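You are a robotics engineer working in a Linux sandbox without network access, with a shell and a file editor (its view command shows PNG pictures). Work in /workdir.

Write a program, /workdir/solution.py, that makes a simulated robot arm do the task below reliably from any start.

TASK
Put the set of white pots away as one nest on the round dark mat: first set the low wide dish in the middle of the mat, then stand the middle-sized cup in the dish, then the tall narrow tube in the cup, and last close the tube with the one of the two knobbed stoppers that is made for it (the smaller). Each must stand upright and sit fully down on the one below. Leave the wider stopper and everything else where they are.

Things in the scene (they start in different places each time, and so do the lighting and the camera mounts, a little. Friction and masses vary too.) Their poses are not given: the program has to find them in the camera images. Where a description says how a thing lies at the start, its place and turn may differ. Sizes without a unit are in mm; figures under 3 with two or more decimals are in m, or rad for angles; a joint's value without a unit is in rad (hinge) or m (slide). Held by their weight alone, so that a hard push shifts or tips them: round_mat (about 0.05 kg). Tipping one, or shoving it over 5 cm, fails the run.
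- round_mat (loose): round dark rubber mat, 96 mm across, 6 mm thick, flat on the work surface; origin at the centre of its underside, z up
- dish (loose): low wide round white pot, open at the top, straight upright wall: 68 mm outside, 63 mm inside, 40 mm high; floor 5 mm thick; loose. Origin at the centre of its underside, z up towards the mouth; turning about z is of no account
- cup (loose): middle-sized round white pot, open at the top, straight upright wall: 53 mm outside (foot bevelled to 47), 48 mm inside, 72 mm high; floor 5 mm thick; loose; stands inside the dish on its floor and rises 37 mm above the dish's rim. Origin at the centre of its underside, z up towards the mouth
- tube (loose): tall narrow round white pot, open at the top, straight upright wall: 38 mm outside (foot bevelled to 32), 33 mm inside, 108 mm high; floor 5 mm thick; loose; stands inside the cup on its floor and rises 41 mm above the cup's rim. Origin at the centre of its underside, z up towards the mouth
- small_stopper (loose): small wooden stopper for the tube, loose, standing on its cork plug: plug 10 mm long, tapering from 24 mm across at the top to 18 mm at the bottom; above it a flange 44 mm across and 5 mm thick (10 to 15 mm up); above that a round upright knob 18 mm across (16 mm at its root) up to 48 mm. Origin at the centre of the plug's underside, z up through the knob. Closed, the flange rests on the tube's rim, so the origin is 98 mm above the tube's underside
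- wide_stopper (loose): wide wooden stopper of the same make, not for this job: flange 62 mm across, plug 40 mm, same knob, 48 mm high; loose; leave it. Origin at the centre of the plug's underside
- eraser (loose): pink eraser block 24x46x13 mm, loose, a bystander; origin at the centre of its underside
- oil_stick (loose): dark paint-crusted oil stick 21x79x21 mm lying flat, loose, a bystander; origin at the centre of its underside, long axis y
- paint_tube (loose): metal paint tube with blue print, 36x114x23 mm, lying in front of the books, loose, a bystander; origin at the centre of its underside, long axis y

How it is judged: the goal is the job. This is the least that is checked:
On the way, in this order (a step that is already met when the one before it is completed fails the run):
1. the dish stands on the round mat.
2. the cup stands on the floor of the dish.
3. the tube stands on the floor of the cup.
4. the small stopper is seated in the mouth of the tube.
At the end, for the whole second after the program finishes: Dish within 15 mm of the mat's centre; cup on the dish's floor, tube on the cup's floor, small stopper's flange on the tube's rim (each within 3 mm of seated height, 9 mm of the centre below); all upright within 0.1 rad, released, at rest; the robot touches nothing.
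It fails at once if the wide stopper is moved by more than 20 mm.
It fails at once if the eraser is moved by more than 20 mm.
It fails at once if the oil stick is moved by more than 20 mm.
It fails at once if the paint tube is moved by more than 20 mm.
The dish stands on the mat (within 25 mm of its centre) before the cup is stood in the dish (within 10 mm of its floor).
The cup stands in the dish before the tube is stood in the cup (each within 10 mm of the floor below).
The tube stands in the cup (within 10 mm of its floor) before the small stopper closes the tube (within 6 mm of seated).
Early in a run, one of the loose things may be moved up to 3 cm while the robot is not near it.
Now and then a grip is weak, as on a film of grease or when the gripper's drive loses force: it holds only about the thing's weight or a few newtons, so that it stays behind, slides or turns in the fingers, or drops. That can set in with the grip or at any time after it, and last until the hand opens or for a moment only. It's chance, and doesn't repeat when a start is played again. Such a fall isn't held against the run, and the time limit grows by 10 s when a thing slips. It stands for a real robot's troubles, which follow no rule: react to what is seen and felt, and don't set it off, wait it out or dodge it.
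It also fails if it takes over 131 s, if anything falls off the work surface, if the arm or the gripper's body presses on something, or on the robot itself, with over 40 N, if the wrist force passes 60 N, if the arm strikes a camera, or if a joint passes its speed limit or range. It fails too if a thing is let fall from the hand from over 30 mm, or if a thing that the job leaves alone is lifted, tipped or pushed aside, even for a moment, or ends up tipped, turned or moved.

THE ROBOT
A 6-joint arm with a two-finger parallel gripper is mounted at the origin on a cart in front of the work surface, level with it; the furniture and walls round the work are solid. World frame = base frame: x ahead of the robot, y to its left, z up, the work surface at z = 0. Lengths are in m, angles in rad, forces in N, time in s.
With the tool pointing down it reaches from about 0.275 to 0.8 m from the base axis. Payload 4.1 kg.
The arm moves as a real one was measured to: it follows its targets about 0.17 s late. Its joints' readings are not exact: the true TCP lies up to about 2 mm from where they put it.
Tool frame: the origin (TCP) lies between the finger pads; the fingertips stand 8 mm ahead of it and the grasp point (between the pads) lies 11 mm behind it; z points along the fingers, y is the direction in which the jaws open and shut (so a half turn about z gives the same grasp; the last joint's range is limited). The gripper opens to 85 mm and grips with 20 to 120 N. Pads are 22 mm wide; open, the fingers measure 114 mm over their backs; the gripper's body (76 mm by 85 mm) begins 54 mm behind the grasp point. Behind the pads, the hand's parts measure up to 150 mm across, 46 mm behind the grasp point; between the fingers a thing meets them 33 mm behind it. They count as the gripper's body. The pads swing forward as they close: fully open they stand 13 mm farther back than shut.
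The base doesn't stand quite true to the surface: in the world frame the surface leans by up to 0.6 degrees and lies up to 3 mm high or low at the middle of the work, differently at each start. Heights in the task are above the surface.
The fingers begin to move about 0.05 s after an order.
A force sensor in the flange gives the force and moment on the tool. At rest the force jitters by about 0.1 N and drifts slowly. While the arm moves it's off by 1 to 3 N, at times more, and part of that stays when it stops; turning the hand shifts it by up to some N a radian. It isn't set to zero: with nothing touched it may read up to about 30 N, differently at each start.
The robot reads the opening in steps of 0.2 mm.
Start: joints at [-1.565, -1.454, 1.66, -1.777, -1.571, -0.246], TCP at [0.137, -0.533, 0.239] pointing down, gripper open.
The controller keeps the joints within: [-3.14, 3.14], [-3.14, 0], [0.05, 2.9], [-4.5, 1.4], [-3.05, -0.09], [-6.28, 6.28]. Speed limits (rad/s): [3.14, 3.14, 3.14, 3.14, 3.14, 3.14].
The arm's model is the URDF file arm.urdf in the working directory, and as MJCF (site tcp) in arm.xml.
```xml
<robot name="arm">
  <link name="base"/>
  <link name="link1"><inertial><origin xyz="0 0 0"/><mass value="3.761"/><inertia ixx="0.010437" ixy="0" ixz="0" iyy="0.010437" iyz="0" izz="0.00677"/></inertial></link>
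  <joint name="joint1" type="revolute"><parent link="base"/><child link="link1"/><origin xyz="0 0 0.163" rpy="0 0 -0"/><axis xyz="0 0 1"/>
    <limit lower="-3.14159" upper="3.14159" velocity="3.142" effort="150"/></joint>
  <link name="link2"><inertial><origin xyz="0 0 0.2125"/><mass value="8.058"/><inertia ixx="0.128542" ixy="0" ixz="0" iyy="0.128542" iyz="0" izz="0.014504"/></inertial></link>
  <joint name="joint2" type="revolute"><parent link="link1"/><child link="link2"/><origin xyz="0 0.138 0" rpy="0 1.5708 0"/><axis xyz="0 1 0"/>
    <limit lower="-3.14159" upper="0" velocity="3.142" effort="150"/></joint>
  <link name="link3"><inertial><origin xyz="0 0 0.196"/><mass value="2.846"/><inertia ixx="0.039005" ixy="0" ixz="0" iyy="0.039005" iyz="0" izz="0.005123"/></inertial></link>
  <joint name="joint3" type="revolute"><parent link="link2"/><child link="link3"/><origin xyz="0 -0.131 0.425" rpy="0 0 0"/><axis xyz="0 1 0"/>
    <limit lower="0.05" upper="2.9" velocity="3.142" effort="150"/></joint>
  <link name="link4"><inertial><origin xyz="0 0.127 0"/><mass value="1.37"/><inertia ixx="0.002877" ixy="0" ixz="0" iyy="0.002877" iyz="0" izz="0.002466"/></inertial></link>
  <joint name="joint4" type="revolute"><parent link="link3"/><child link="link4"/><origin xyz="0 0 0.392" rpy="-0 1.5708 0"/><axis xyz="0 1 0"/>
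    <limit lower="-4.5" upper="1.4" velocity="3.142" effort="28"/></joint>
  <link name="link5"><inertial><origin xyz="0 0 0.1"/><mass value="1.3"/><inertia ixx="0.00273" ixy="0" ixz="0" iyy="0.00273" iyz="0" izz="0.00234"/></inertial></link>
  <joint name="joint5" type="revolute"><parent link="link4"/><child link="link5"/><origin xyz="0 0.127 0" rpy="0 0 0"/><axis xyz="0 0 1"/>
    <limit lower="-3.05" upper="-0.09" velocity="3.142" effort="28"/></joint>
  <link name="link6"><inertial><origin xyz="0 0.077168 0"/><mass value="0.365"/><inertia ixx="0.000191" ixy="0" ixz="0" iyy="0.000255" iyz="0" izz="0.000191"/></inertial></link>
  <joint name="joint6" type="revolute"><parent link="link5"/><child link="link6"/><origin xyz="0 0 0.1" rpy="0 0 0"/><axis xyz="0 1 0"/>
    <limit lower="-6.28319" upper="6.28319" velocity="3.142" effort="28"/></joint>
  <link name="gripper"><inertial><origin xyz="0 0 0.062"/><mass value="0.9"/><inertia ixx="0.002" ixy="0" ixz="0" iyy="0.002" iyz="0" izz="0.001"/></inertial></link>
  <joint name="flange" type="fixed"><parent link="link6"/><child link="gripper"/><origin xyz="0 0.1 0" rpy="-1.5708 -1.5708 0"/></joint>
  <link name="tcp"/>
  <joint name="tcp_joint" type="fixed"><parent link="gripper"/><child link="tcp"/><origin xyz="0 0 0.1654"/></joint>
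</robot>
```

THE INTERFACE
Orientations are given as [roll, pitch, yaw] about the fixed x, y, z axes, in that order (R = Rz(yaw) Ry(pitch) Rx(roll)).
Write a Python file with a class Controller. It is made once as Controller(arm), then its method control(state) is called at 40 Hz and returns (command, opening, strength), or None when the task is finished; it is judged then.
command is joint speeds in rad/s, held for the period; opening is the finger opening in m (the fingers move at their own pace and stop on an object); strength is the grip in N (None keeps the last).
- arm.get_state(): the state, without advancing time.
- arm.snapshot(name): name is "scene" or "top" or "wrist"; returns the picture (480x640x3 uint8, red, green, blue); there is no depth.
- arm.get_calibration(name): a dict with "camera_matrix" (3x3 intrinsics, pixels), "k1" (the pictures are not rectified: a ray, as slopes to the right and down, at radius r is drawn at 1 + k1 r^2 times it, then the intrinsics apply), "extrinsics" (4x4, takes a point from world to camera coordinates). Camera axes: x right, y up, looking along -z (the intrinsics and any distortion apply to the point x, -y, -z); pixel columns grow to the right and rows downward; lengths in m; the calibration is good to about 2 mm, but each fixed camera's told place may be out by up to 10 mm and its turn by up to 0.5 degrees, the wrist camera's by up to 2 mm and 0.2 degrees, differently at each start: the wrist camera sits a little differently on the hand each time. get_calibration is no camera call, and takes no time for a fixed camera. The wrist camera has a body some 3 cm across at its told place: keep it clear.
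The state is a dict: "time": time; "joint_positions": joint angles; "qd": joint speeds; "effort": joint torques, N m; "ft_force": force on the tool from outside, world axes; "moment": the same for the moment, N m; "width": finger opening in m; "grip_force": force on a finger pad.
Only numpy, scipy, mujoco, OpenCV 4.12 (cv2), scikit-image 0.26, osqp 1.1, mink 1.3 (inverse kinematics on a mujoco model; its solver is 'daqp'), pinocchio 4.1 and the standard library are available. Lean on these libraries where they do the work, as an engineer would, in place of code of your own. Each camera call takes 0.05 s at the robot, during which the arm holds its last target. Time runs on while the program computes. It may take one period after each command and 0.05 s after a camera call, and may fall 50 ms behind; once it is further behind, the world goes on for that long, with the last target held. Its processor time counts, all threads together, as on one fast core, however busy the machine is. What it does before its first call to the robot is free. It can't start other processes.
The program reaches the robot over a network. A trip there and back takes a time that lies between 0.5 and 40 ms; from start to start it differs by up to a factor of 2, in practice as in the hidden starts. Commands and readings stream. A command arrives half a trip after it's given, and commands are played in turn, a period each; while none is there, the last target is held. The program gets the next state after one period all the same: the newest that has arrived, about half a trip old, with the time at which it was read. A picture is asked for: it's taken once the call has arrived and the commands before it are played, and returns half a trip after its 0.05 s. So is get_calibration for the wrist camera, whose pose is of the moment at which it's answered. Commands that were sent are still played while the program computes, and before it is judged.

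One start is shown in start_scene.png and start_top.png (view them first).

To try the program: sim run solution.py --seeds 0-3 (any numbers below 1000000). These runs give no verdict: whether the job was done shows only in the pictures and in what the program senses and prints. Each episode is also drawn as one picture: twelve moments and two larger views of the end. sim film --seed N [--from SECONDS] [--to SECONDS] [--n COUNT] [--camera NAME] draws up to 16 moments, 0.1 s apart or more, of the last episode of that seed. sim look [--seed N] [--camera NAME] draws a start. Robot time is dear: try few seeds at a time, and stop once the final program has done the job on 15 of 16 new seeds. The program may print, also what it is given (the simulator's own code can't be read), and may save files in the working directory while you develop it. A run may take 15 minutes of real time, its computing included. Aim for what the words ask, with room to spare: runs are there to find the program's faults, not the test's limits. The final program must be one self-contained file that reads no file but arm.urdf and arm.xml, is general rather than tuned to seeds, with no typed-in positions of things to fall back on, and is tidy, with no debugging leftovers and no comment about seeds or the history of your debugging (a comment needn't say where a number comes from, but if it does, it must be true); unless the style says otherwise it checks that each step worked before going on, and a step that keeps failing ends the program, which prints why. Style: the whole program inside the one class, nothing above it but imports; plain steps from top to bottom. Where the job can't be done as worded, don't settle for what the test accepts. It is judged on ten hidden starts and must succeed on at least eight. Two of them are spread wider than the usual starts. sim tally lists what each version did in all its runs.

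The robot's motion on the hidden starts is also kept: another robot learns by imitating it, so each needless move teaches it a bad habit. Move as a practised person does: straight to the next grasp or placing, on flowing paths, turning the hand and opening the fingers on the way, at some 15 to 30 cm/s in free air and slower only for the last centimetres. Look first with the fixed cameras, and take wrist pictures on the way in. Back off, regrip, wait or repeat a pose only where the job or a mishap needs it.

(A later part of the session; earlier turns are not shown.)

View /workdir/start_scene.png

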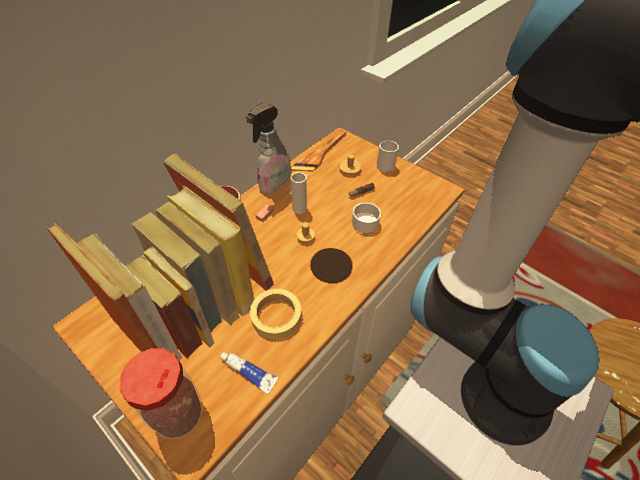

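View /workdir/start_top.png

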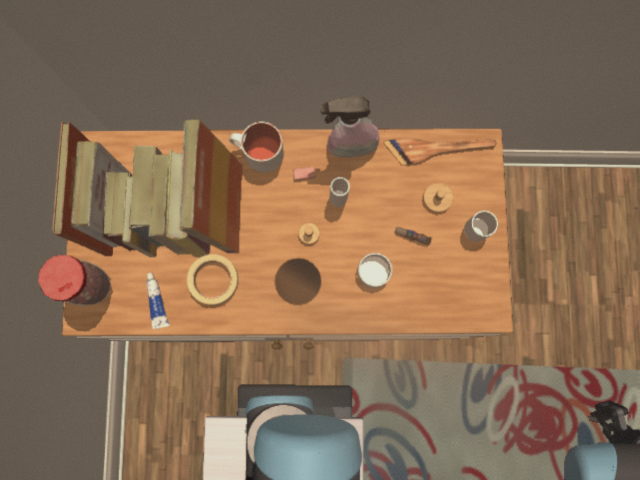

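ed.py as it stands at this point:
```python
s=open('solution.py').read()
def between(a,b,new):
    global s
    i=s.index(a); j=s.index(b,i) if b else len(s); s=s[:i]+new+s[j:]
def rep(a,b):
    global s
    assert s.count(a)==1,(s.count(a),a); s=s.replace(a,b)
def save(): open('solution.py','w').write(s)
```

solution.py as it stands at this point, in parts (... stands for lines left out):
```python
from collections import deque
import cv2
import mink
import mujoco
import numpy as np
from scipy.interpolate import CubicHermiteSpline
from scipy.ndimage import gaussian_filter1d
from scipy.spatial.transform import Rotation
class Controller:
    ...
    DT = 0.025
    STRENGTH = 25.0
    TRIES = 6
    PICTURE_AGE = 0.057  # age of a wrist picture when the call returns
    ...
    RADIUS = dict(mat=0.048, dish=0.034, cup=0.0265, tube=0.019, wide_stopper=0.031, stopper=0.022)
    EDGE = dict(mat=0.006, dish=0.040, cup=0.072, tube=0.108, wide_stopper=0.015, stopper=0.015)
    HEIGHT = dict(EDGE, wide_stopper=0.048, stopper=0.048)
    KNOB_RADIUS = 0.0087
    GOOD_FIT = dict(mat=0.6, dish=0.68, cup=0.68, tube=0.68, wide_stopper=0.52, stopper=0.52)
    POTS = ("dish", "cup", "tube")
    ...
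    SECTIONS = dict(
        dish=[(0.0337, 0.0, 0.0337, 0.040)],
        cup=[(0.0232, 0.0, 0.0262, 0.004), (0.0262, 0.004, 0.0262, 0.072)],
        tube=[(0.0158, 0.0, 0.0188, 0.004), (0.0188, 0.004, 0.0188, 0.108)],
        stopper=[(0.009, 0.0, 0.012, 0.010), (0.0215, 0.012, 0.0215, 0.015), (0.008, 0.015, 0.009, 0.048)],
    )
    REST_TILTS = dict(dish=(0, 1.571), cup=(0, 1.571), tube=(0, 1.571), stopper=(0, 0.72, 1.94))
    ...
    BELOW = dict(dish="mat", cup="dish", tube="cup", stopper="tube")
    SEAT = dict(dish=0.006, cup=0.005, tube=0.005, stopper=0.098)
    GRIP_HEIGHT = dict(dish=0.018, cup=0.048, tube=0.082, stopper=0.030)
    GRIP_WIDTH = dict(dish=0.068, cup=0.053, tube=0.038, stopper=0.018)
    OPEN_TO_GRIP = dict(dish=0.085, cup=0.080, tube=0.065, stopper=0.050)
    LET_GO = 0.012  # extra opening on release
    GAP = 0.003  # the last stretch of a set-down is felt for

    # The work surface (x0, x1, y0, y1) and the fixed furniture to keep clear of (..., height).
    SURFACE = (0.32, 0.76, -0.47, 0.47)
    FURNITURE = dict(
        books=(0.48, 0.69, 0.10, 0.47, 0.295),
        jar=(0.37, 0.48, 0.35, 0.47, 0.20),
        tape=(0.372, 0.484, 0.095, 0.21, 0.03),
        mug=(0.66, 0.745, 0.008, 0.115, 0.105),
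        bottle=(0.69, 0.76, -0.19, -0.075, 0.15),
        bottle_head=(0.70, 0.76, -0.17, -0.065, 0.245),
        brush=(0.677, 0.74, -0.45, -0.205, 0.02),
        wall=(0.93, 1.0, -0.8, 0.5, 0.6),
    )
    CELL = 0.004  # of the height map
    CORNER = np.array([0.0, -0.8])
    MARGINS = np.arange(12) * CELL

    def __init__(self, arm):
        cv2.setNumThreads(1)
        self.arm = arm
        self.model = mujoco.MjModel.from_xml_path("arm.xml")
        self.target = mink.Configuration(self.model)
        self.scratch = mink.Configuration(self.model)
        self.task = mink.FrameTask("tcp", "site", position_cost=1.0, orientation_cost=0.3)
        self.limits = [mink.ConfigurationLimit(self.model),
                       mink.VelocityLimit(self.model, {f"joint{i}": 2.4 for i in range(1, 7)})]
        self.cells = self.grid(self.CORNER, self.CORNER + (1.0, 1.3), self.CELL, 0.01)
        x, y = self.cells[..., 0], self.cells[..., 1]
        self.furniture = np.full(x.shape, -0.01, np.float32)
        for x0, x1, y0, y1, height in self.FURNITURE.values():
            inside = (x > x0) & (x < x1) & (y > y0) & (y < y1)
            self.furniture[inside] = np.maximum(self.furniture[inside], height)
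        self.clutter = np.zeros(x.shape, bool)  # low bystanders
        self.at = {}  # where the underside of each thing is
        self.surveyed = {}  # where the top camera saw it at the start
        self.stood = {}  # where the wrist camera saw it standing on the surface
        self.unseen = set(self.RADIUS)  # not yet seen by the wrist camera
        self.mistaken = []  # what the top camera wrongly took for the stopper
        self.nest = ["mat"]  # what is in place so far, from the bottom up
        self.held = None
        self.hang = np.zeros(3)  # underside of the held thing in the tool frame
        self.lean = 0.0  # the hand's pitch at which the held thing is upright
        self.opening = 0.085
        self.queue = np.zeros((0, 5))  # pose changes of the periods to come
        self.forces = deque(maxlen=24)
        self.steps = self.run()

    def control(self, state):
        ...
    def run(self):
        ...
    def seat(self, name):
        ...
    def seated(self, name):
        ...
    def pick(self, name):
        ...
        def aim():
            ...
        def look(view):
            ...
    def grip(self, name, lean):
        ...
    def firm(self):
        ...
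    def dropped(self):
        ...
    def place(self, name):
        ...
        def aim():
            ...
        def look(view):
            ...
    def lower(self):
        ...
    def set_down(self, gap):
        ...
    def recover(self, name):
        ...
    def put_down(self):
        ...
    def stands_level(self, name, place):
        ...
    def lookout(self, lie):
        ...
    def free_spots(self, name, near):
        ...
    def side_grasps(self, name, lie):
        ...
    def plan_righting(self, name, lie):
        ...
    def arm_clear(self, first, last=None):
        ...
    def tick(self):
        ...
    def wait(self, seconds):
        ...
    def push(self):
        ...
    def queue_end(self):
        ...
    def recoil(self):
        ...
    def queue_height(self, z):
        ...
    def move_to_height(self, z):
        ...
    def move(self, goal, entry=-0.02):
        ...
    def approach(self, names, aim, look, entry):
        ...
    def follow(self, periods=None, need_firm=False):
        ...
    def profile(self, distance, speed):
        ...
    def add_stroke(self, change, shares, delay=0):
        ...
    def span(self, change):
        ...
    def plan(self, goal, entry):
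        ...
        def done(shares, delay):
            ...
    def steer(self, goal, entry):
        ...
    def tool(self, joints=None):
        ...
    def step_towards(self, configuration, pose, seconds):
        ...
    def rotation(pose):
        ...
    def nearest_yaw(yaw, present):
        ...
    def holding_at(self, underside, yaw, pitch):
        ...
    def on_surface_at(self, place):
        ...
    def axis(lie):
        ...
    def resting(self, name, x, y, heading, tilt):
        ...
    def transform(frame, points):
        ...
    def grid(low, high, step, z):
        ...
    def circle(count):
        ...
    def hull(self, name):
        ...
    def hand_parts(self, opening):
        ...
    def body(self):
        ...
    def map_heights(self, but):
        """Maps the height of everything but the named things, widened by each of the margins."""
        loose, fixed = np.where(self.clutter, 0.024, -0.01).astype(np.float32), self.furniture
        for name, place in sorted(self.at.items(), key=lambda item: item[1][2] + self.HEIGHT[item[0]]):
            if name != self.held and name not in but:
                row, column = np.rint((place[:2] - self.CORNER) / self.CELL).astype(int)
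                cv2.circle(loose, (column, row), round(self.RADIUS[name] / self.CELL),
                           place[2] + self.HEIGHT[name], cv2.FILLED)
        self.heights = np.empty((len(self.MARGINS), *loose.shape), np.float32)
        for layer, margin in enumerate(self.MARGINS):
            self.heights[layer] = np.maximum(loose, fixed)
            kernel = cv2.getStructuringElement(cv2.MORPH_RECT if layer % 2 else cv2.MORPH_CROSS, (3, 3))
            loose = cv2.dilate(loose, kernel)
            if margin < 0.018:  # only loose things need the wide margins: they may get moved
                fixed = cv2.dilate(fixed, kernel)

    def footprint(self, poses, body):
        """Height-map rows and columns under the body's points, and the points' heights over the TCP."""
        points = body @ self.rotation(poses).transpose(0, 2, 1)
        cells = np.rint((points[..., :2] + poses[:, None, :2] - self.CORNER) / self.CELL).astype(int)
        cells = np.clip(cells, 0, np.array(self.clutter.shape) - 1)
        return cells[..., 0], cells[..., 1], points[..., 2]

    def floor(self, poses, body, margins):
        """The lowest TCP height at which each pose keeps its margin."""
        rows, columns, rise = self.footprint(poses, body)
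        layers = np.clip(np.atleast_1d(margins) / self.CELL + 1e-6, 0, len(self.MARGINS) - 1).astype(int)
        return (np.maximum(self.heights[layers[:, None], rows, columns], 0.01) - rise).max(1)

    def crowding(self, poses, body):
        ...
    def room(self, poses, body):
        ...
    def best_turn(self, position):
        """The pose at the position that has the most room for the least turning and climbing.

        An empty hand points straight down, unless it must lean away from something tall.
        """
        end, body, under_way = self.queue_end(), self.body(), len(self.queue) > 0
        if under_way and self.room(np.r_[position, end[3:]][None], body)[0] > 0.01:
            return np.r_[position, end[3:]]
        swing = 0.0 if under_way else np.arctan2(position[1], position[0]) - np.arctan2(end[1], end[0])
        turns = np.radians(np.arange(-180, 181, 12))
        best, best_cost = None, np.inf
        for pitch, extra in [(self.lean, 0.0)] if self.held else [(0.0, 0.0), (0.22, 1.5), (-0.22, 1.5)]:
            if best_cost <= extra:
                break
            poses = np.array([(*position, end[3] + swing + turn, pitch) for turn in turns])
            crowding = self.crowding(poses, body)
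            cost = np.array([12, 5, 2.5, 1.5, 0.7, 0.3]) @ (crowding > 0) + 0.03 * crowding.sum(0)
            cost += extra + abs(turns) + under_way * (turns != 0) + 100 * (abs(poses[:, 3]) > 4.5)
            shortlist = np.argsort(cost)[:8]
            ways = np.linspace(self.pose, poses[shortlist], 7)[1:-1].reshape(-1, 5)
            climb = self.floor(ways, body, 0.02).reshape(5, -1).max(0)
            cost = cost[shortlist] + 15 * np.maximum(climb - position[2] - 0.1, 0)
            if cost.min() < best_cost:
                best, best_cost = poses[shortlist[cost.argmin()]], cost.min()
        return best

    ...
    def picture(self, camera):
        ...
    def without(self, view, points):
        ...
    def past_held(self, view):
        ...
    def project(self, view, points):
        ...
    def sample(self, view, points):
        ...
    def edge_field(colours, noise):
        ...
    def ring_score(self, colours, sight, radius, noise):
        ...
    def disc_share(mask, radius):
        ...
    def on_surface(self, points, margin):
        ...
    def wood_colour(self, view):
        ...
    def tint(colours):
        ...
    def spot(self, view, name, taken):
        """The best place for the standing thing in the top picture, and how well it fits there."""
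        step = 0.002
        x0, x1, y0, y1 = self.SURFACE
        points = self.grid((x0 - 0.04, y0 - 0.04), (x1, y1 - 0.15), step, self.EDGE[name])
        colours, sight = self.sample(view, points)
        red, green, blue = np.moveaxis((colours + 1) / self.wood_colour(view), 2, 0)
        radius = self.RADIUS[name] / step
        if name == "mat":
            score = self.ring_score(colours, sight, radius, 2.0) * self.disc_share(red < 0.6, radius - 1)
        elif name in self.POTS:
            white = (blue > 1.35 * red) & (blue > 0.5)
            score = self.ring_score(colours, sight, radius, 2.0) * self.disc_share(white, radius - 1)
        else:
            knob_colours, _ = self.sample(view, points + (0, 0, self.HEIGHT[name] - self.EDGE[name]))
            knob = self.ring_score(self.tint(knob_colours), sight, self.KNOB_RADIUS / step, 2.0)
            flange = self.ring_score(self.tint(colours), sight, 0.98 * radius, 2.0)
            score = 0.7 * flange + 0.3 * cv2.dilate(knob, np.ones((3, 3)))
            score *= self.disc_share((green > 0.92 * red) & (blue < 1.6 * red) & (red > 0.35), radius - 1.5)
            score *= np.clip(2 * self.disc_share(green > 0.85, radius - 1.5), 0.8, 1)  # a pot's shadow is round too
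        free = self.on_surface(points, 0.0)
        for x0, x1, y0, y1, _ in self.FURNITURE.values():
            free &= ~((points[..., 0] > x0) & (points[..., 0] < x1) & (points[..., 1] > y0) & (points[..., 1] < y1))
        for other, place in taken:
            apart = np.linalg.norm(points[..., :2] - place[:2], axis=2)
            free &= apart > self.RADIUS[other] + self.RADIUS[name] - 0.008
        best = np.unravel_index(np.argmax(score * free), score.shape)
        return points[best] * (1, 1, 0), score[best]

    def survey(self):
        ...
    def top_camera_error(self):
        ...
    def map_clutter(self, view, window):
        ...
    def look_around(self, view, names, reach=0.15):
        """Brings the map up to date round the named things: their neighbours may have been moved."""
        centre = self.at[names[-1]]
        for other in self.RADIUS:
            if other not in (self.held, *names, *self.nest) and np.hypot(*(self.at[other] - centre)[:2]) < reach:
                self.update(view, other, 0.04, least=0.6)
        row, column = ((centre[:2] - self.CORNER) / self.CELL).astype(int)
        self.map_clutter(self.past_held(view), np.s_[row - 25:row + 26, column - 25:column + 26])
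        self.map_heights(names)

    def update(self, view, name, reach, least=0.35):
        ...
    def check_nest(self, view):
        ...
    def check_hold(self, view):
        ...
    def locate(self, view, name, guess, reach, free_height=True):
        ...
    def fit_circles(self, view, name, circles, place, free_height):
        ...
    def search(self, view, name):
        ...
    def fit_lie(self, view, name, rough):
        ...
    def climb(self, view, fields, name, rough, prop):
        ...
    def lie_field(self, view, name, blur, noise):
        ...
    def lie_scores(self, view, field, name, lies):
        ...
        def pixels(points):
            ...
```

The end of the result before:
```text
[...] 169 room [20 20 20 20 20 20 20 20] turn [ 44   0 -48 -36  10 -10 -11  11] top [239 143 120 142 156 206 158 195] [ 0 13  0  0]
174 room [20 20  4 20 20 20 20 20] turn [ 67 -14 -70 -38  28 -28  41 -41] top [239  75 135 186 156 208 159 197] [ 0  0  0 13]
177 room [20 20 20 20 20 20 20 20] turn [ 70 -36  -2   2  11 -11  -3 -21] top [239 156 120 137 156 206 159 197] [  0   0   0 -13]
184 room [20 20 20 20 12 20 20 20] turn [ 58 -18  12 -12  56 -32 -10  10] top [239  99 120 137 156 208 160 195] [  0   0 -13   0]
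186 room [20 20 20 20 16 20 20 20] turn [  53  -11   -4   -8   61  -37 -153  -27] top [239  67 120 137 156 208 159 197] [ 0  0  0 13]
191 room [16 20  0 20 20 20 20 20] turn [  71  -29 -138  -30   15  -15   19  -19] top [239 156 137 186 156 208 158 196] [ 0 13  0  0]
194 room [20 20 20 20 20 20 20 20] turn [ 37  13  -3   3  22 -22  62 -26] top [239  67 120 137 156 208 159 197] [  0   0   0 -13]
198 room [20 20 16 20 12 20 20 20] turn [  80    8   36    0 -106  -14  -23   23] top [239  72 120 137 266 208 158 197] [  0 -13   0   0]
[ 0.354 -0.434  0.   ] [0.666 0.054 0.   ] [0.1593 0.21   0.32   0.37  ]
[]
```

```bash
cd /workdir; python - <<'E'
from ed import *
rep("mug=(0.66, 0.745, 0.008, 0.115, 0.105),","mug=(0.657, 0.745, 0.005, 0.093, 0.105),\n        mug_handle=(0.69, 0.73, 0.08, 0.12, 0.1),")
rep("bottle=(0.69, 0.76, -0.19, -0.075, 0.15)","bottle=(0.688, 0.765, -0.195, -0.07, 0.15)")
rep("bottle_head=(0.70, 0.76, -0.17, -0.065, 0.245)","bottle_head=(0.704, 0.76, -0.165, -0.066, 0.245)")
rep("    CELL = 0.004",'    ROUND_FURNITURE = ("jar", "tape", "mug", "bottle")\n    CELL = 0.004')
rep('''        for x0, x1, y0, y1, height in self.FURNITURE.values():
            inside = (x > x0) & (x < x1) & (y > y0) & (y < y1)
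''','''        for name, (x0, x1, y0, y1, height) in self.FURNITURE.items():
            offset = (2 * x - x0 - x1) / (x1 - x0), (2 * y - y0 - y1) / (y1 - y0)
            inside = np.linalg.norm(offset, 2 if name in self.ROUND_FURNITURE else np.inf, axis=0) < 1.001
''')
rep('''        free = self.on_surface(points, 0.0)
        for x0, x1, y0, y1, _ in self.FURNITURE.values():
            free &= ~((points[..., 0] > x0) & (points[..., 0] < x1) & (points[..., 1] > y0) & (points[..., 1] < y1))
''','''        free = self.on_surface(points, 0.0) & (self.furniture[self.cell_of(points)] < 0.025)
''')
between("    def footprint(","    def floor(",'''    def cell_of(self, points):
        """Rows and columns of the height map."""
        cells = np.rint((points[..., :2] - self.CORNER) / self.CELL).astype(int)
        cells = np.clip(cells, 0, np.array(self.furniture.shape) - 1)
        return cells[..., 0], cells[..., 1]

    def footprint(self, poses, body):
        """The cells under the body's points in each pose, and the points' heights over the TCP."""
        points = body @ self.rotation(poses).transpose(0, 2, 1)
        return *self.cell_of(points + poses[:, None, :3]), points[..., 2]

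''')
rep("row, column = np.rint((place[:2] - self.CORNER) / self.CELL).astype(int)","row, column = map(int, self.cell_of(place))")
rep("row, column = ((centre[:2] - self.CORNER) / self.CELL).astype(int)","row, column = self.cell_of(centre)")
rep("(0.22, 1.5), (-0.22, 1.5)","(0.22, 2.8), (-0.22, 2.8)")
save()
E
python dry.py; python -c "
import pickle,numpy as np
a,b=[pickle.load(open(f'data/{n}.pkl','rb')) for n in ('at','truth')];print([(k,n) for k in a for n in a[k] if np.hypot(*(a[k][n]-b[k][n])[:2])>.016])"; cat solution.py wrap.py > dev.py;  sim run dev.py --seeds 53,128,32,162
```

```text
3 room [20 20 20 20 20 20 20 20] turn [  69  -23   -9    9 -161   -7  -22   22] top [239  67 120 137 156 206 161 197] [ 0  0 13  0]
13 room [20 20 20 20 20 20  4 20] turn [  52   22  -28   28  -46   10 -135    3] top [239 156 160 186 160 206 214 196] [0 0 0 0]
22 room [20 20 20 20 20 20 16 20] turn [ 47  53 -15  15 -39  39  -3   3] top [239 120 120 137 156 208 158 254] [0 0 0 0]
24 room [20 20 20 20 20 20  8 20] turn [  13   23  -11   11  -21   21 -135    3] top [239 120 120 137 156 208 160 196] [ 0  0  0 13]
32 room [20 20  8 20 12 20 20 20] turn [ -2 -19 -31 -29  28 -28 -24  12] top [239  72 120 137 156 208 158 195] [ 0 13 13  0]
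40 room [20 20 20 20 16 20 20 20] turn [ 17 -25  12 -12 -86 -22  35 -35] top [239 120 120 137 156 208 159 197] [ 0  0  0 13]
45 room [20 20 12 20 20 20 20 20] turn [107 -25 -98 -34   0   0  -2   2] top [239  96 120 137 156 206 158 195] [ 0 13  0  0]
49 room [20 20 16 20 20 20 20 20] turn [ 43  30  27  -3 -29  29 -22  22] top [239 120 243 248 156 208 160 197] [0 0 0 0]
53 room [ 4 20 20 20 20 20 20 20] turn [ 84 -18 -14   2  19 -19 -10  10] top [239 154 120 137 156 208 158 195] [-13   0   0   0]
54 room [20 20 20 20 20 20 20 20] turn [ 53   9   6  -6 -75 -21 -69  -3] top [239  99 120 137 156 208 161 197] [ 0  0 13 13]
61 room [20 20 20 20 20 20 20 20] turn [ 51  11  -6   6  16 -16 -77 -31] top [239 115 120 137 156 207 159 197] [ 0  0  0 13]
65 room [20 20 16 20 20 20 20 20] turn [ 29  23 -45 -27   5  -5  11 -11] top [239  72 136 186 156 207 158 197] [ 0 13  0  0]
66 room [20 20 20 20 16 20 20 20] turn [ 59   8 -14  14 -89  -7 -13  13] top [239  96 159 160 211 241 158 195] [0 0 0 0]
68 MARGIN {'mat': (0.97, 0.19), 'dish': (0.94, 0.17), 'cup': (0.93, 0.41), 'tube': (0.91, 0.37), 'wide_stopper': (0.39, 0.3), 'stopper': (0.59, 0.39)}
75 room [20 20 20 20 20 20 20 20] turn [  57   10 -159   -9   33  -21  -25   25] top [239  72 137 137 156 208 158 197] [ 0 13  0  0]
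89 room [20 20 20 20 12 20 20 20] turn [ 50  -9  23 -23 196 -28  10 -10] top [239  96 120 137 238 210 158 195] [0 0 0 0]
102 room [20 20 20 20 12 20 20 20] turn [ 32  -1 -46 -38 -63 -21  17 -17] top [239  67 120 137 156 208 158 197] [ 0 13  0  0]
112 room [20 20 20 20 20 20 20 20] turn [ 56  19 -40  40 -11  11 -11  11] top [239 151 120 137 247 260 158 196] [0 0 0 0]
114 room [20 20 20 20 20 20 20 20] turn [ 72 -32  23 -23  16 -16 -44 -40] top [239 120 120 137 156 208 159 197] [ 0  0  0 13]
120 room [20 20 20 20 20 20 20 20] turn [ 53 -34  26 -26  -8   8 -11 -37] top [239 120 120 137 155 205 159 197] [ 0  0  0 13]
123 room [20 20 20 20 20 20  4 20] turn [ 39 -33 -23  23 -10  10 -59 -13] top [239 156 135 186 155 205 160 197] [ 0  0  0 13]
125 room [20 20 20 20 16 20 20 20] turn [ 75 -11 -29  29 175  -7  -7   7] top [239  67 120 137 203 208 161 196] [ 0  0 13  0]
128 room [20 20 20 20 20 20  0 20] turn [ 46   5 -21  21   1  -1  33 -21] top [239  72 120 184 155 205 159 197] [  0   0   0 -13]
135 room [16 20 20 20 20 20 20 20] turn [ -4 -33  13 -13   5 -29  10 -10] top [239 120 120 137 238 241 158 197] [0 0 0 0]
137 room [20 20 20 20 20 20 20 20] turn [ 50   5 -58 -14 -31  31 -40  40] top [239  72 120 137 156 208 158 197] [ 0 13  0  0]
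146 room [20 20 20 20 16 20 20 20] turn [ 35  15  10 -10 187 -19  -7   7] top [239  96 120 137 238 210 158 195] [0 0 0 0]
147 room [20 20 20 20 20 20 20 20] turn [  46    3   14  -14 -161  -19   -4   -8] top [239  96 120 137 205 208 160 196] [ 0  0 13  0]
148 room [20 20 12 20 20 20 20 20] turn [ 52 -12  -2   2  -8   8  55 -19] top [239 117 120 137 156 208 159 197] [  0   0   0 -13]
158 room [20 20 20 20 -4 20 20 20] turn [-86  19 -65  65  64  -4 -33  33] top [239  72 120 137 156 208 158 197] [ 0  0 13  0]
159 room [20 20 20 20 20 20 12 20] turn [  34   17  -14   14  -25   25 -105  -15] top [239 120 120 137 156 208 160 197] [ 0  0  0 13]
162 MARGIN {'mat': (0.93, 0.07), 'dish': (0.93, 0.21), 'cup': (0.93, 0.43), 'tube': (0.88, 0.34), 'wide_stopper': (0.67, 0.29), 'stopper': (0.4, 0.39)}
163 room [20 20 20 20 20 20 20 20] turn [ 28   5 -17  17 -36 -12 -21  21] top [239  67 120 137 156 206 158 197] [ 0  0 13  0]
169 room [20 20 20 20 20 20 20 20] turn [ 44   0 -48 -36  10 -10 -11  11] top [239 143 120 142 156 206 158 195] [ 0 13  0  0]
174 room [20 20  8 20 20 20 20 20] turn [ 67 -14 -94 -38  28 -28  53 -41] top [239  75 137 186 156 208 159 197] [ 0 13  0 13]
191 room [16 20  4 20 20 20 20 20] turn [  71  -29 -138  -30   15  -15   19  -19] top [239 156 175 186 156 208 158 196] [ 0 13  0  0]
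194 room [20 20 20 20 20 20 20 20] turn [ 37  13  -3   3  22 -22  62 -26] top [239  67 120 137 156 208 159 197] [  0   0   0 -13]
198 room [20 20 20 20 12 20 20 20] turn [ 80   8 132   0  98 -14 -23  23] top [239  72 120 137 259 208 158 197] [0 0 0 0]
[ 0.354 -0.434  0.   ] [0.666 0.054 0.   ] [0.1593 0.2095 0.32   0.35  ]
[]
seed 53: ran (28.99 s, 0.27 s of it while the program computed)
  peaks (forces smoothed over 0.04 s; joint_speed as a share of its limit): {'wrist_N': 8.06, 'joint_speed': 0.24}
  printed:
    data/r1799220891874128384.pkl
    tube: the grip went slack
       (t=16.83)
    The dish sits on the mat, 1.6 mm off its centre.
    The cup sits on the dish, 0.4 mm off its centre.
    The tube sits on the cup, 0.3 mm off its centre.
    The stopper sits on the tube, 0.4 mm off its centre.
seed 128: ran (27.24 s, 0.39 s of it while the program computed)
  peaks (forces smoothed over 0.04 s; joint_speed as a share of its limit): {'wrist_N': 8.69, 'joint_speed': 0.57}
  printed:
    data/r1799220892204197758.pkl
    The dish sits on the mat, 4.3 mm off its centre.
    The cup sits on the dish, 0.4 mm off its centre.
    The tube sits on the cup, 0.7 mm off its centre.
    The stopper sits on the tube, 1.2 mm off its centre.
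seed 32: ran (30.6 s, 0.3 s of it while the program computed)
  peaks (forces smoothed over 0.04 s; joint_speed as a share of its limit): {'wrist_N': 16.94, 'joint_speed': 0.39}
  printed:
    data/r1799220891748538730.pkl
    The dish sits on the mat, 0.8 mm off its centre.
    The cup sits on the dish, 0.2 mm off its centre.
    The tube sits on the cup, 0.5 mm off its centre.
    The stopper sits on the tube, 0.9 mm off its centre.
seed 162: ran (24.12 s, 0.39 s of it while the program computed)
  peaks (forces smoothed over 0.04 s; joint_speed as a share of its limit): {'wrist_N': 9.38, 'joint_speed': 0.25}
  printed:
    data/r1799220892187258305.pkl
    The dish sits on the mat, 1.8 mm off its centre.
    The cup sits on the dish, 0.4 mm off its centre.
    The tube sits on the cup, 0.3 mm off its centre.
    The stopper sits on the tube, 0.4 mm off its centre.
seed 32 drawn, picture: /workdir/pics/film_19_32.png
seed 53 drawn, picture: /workdir/pics/film_19_53.png
seed 128 drawn, picture: /workdir/pics/film_19_128.png
seed 162 drawn, picture: /workdir/pics/film_19_162.png
4 run
```

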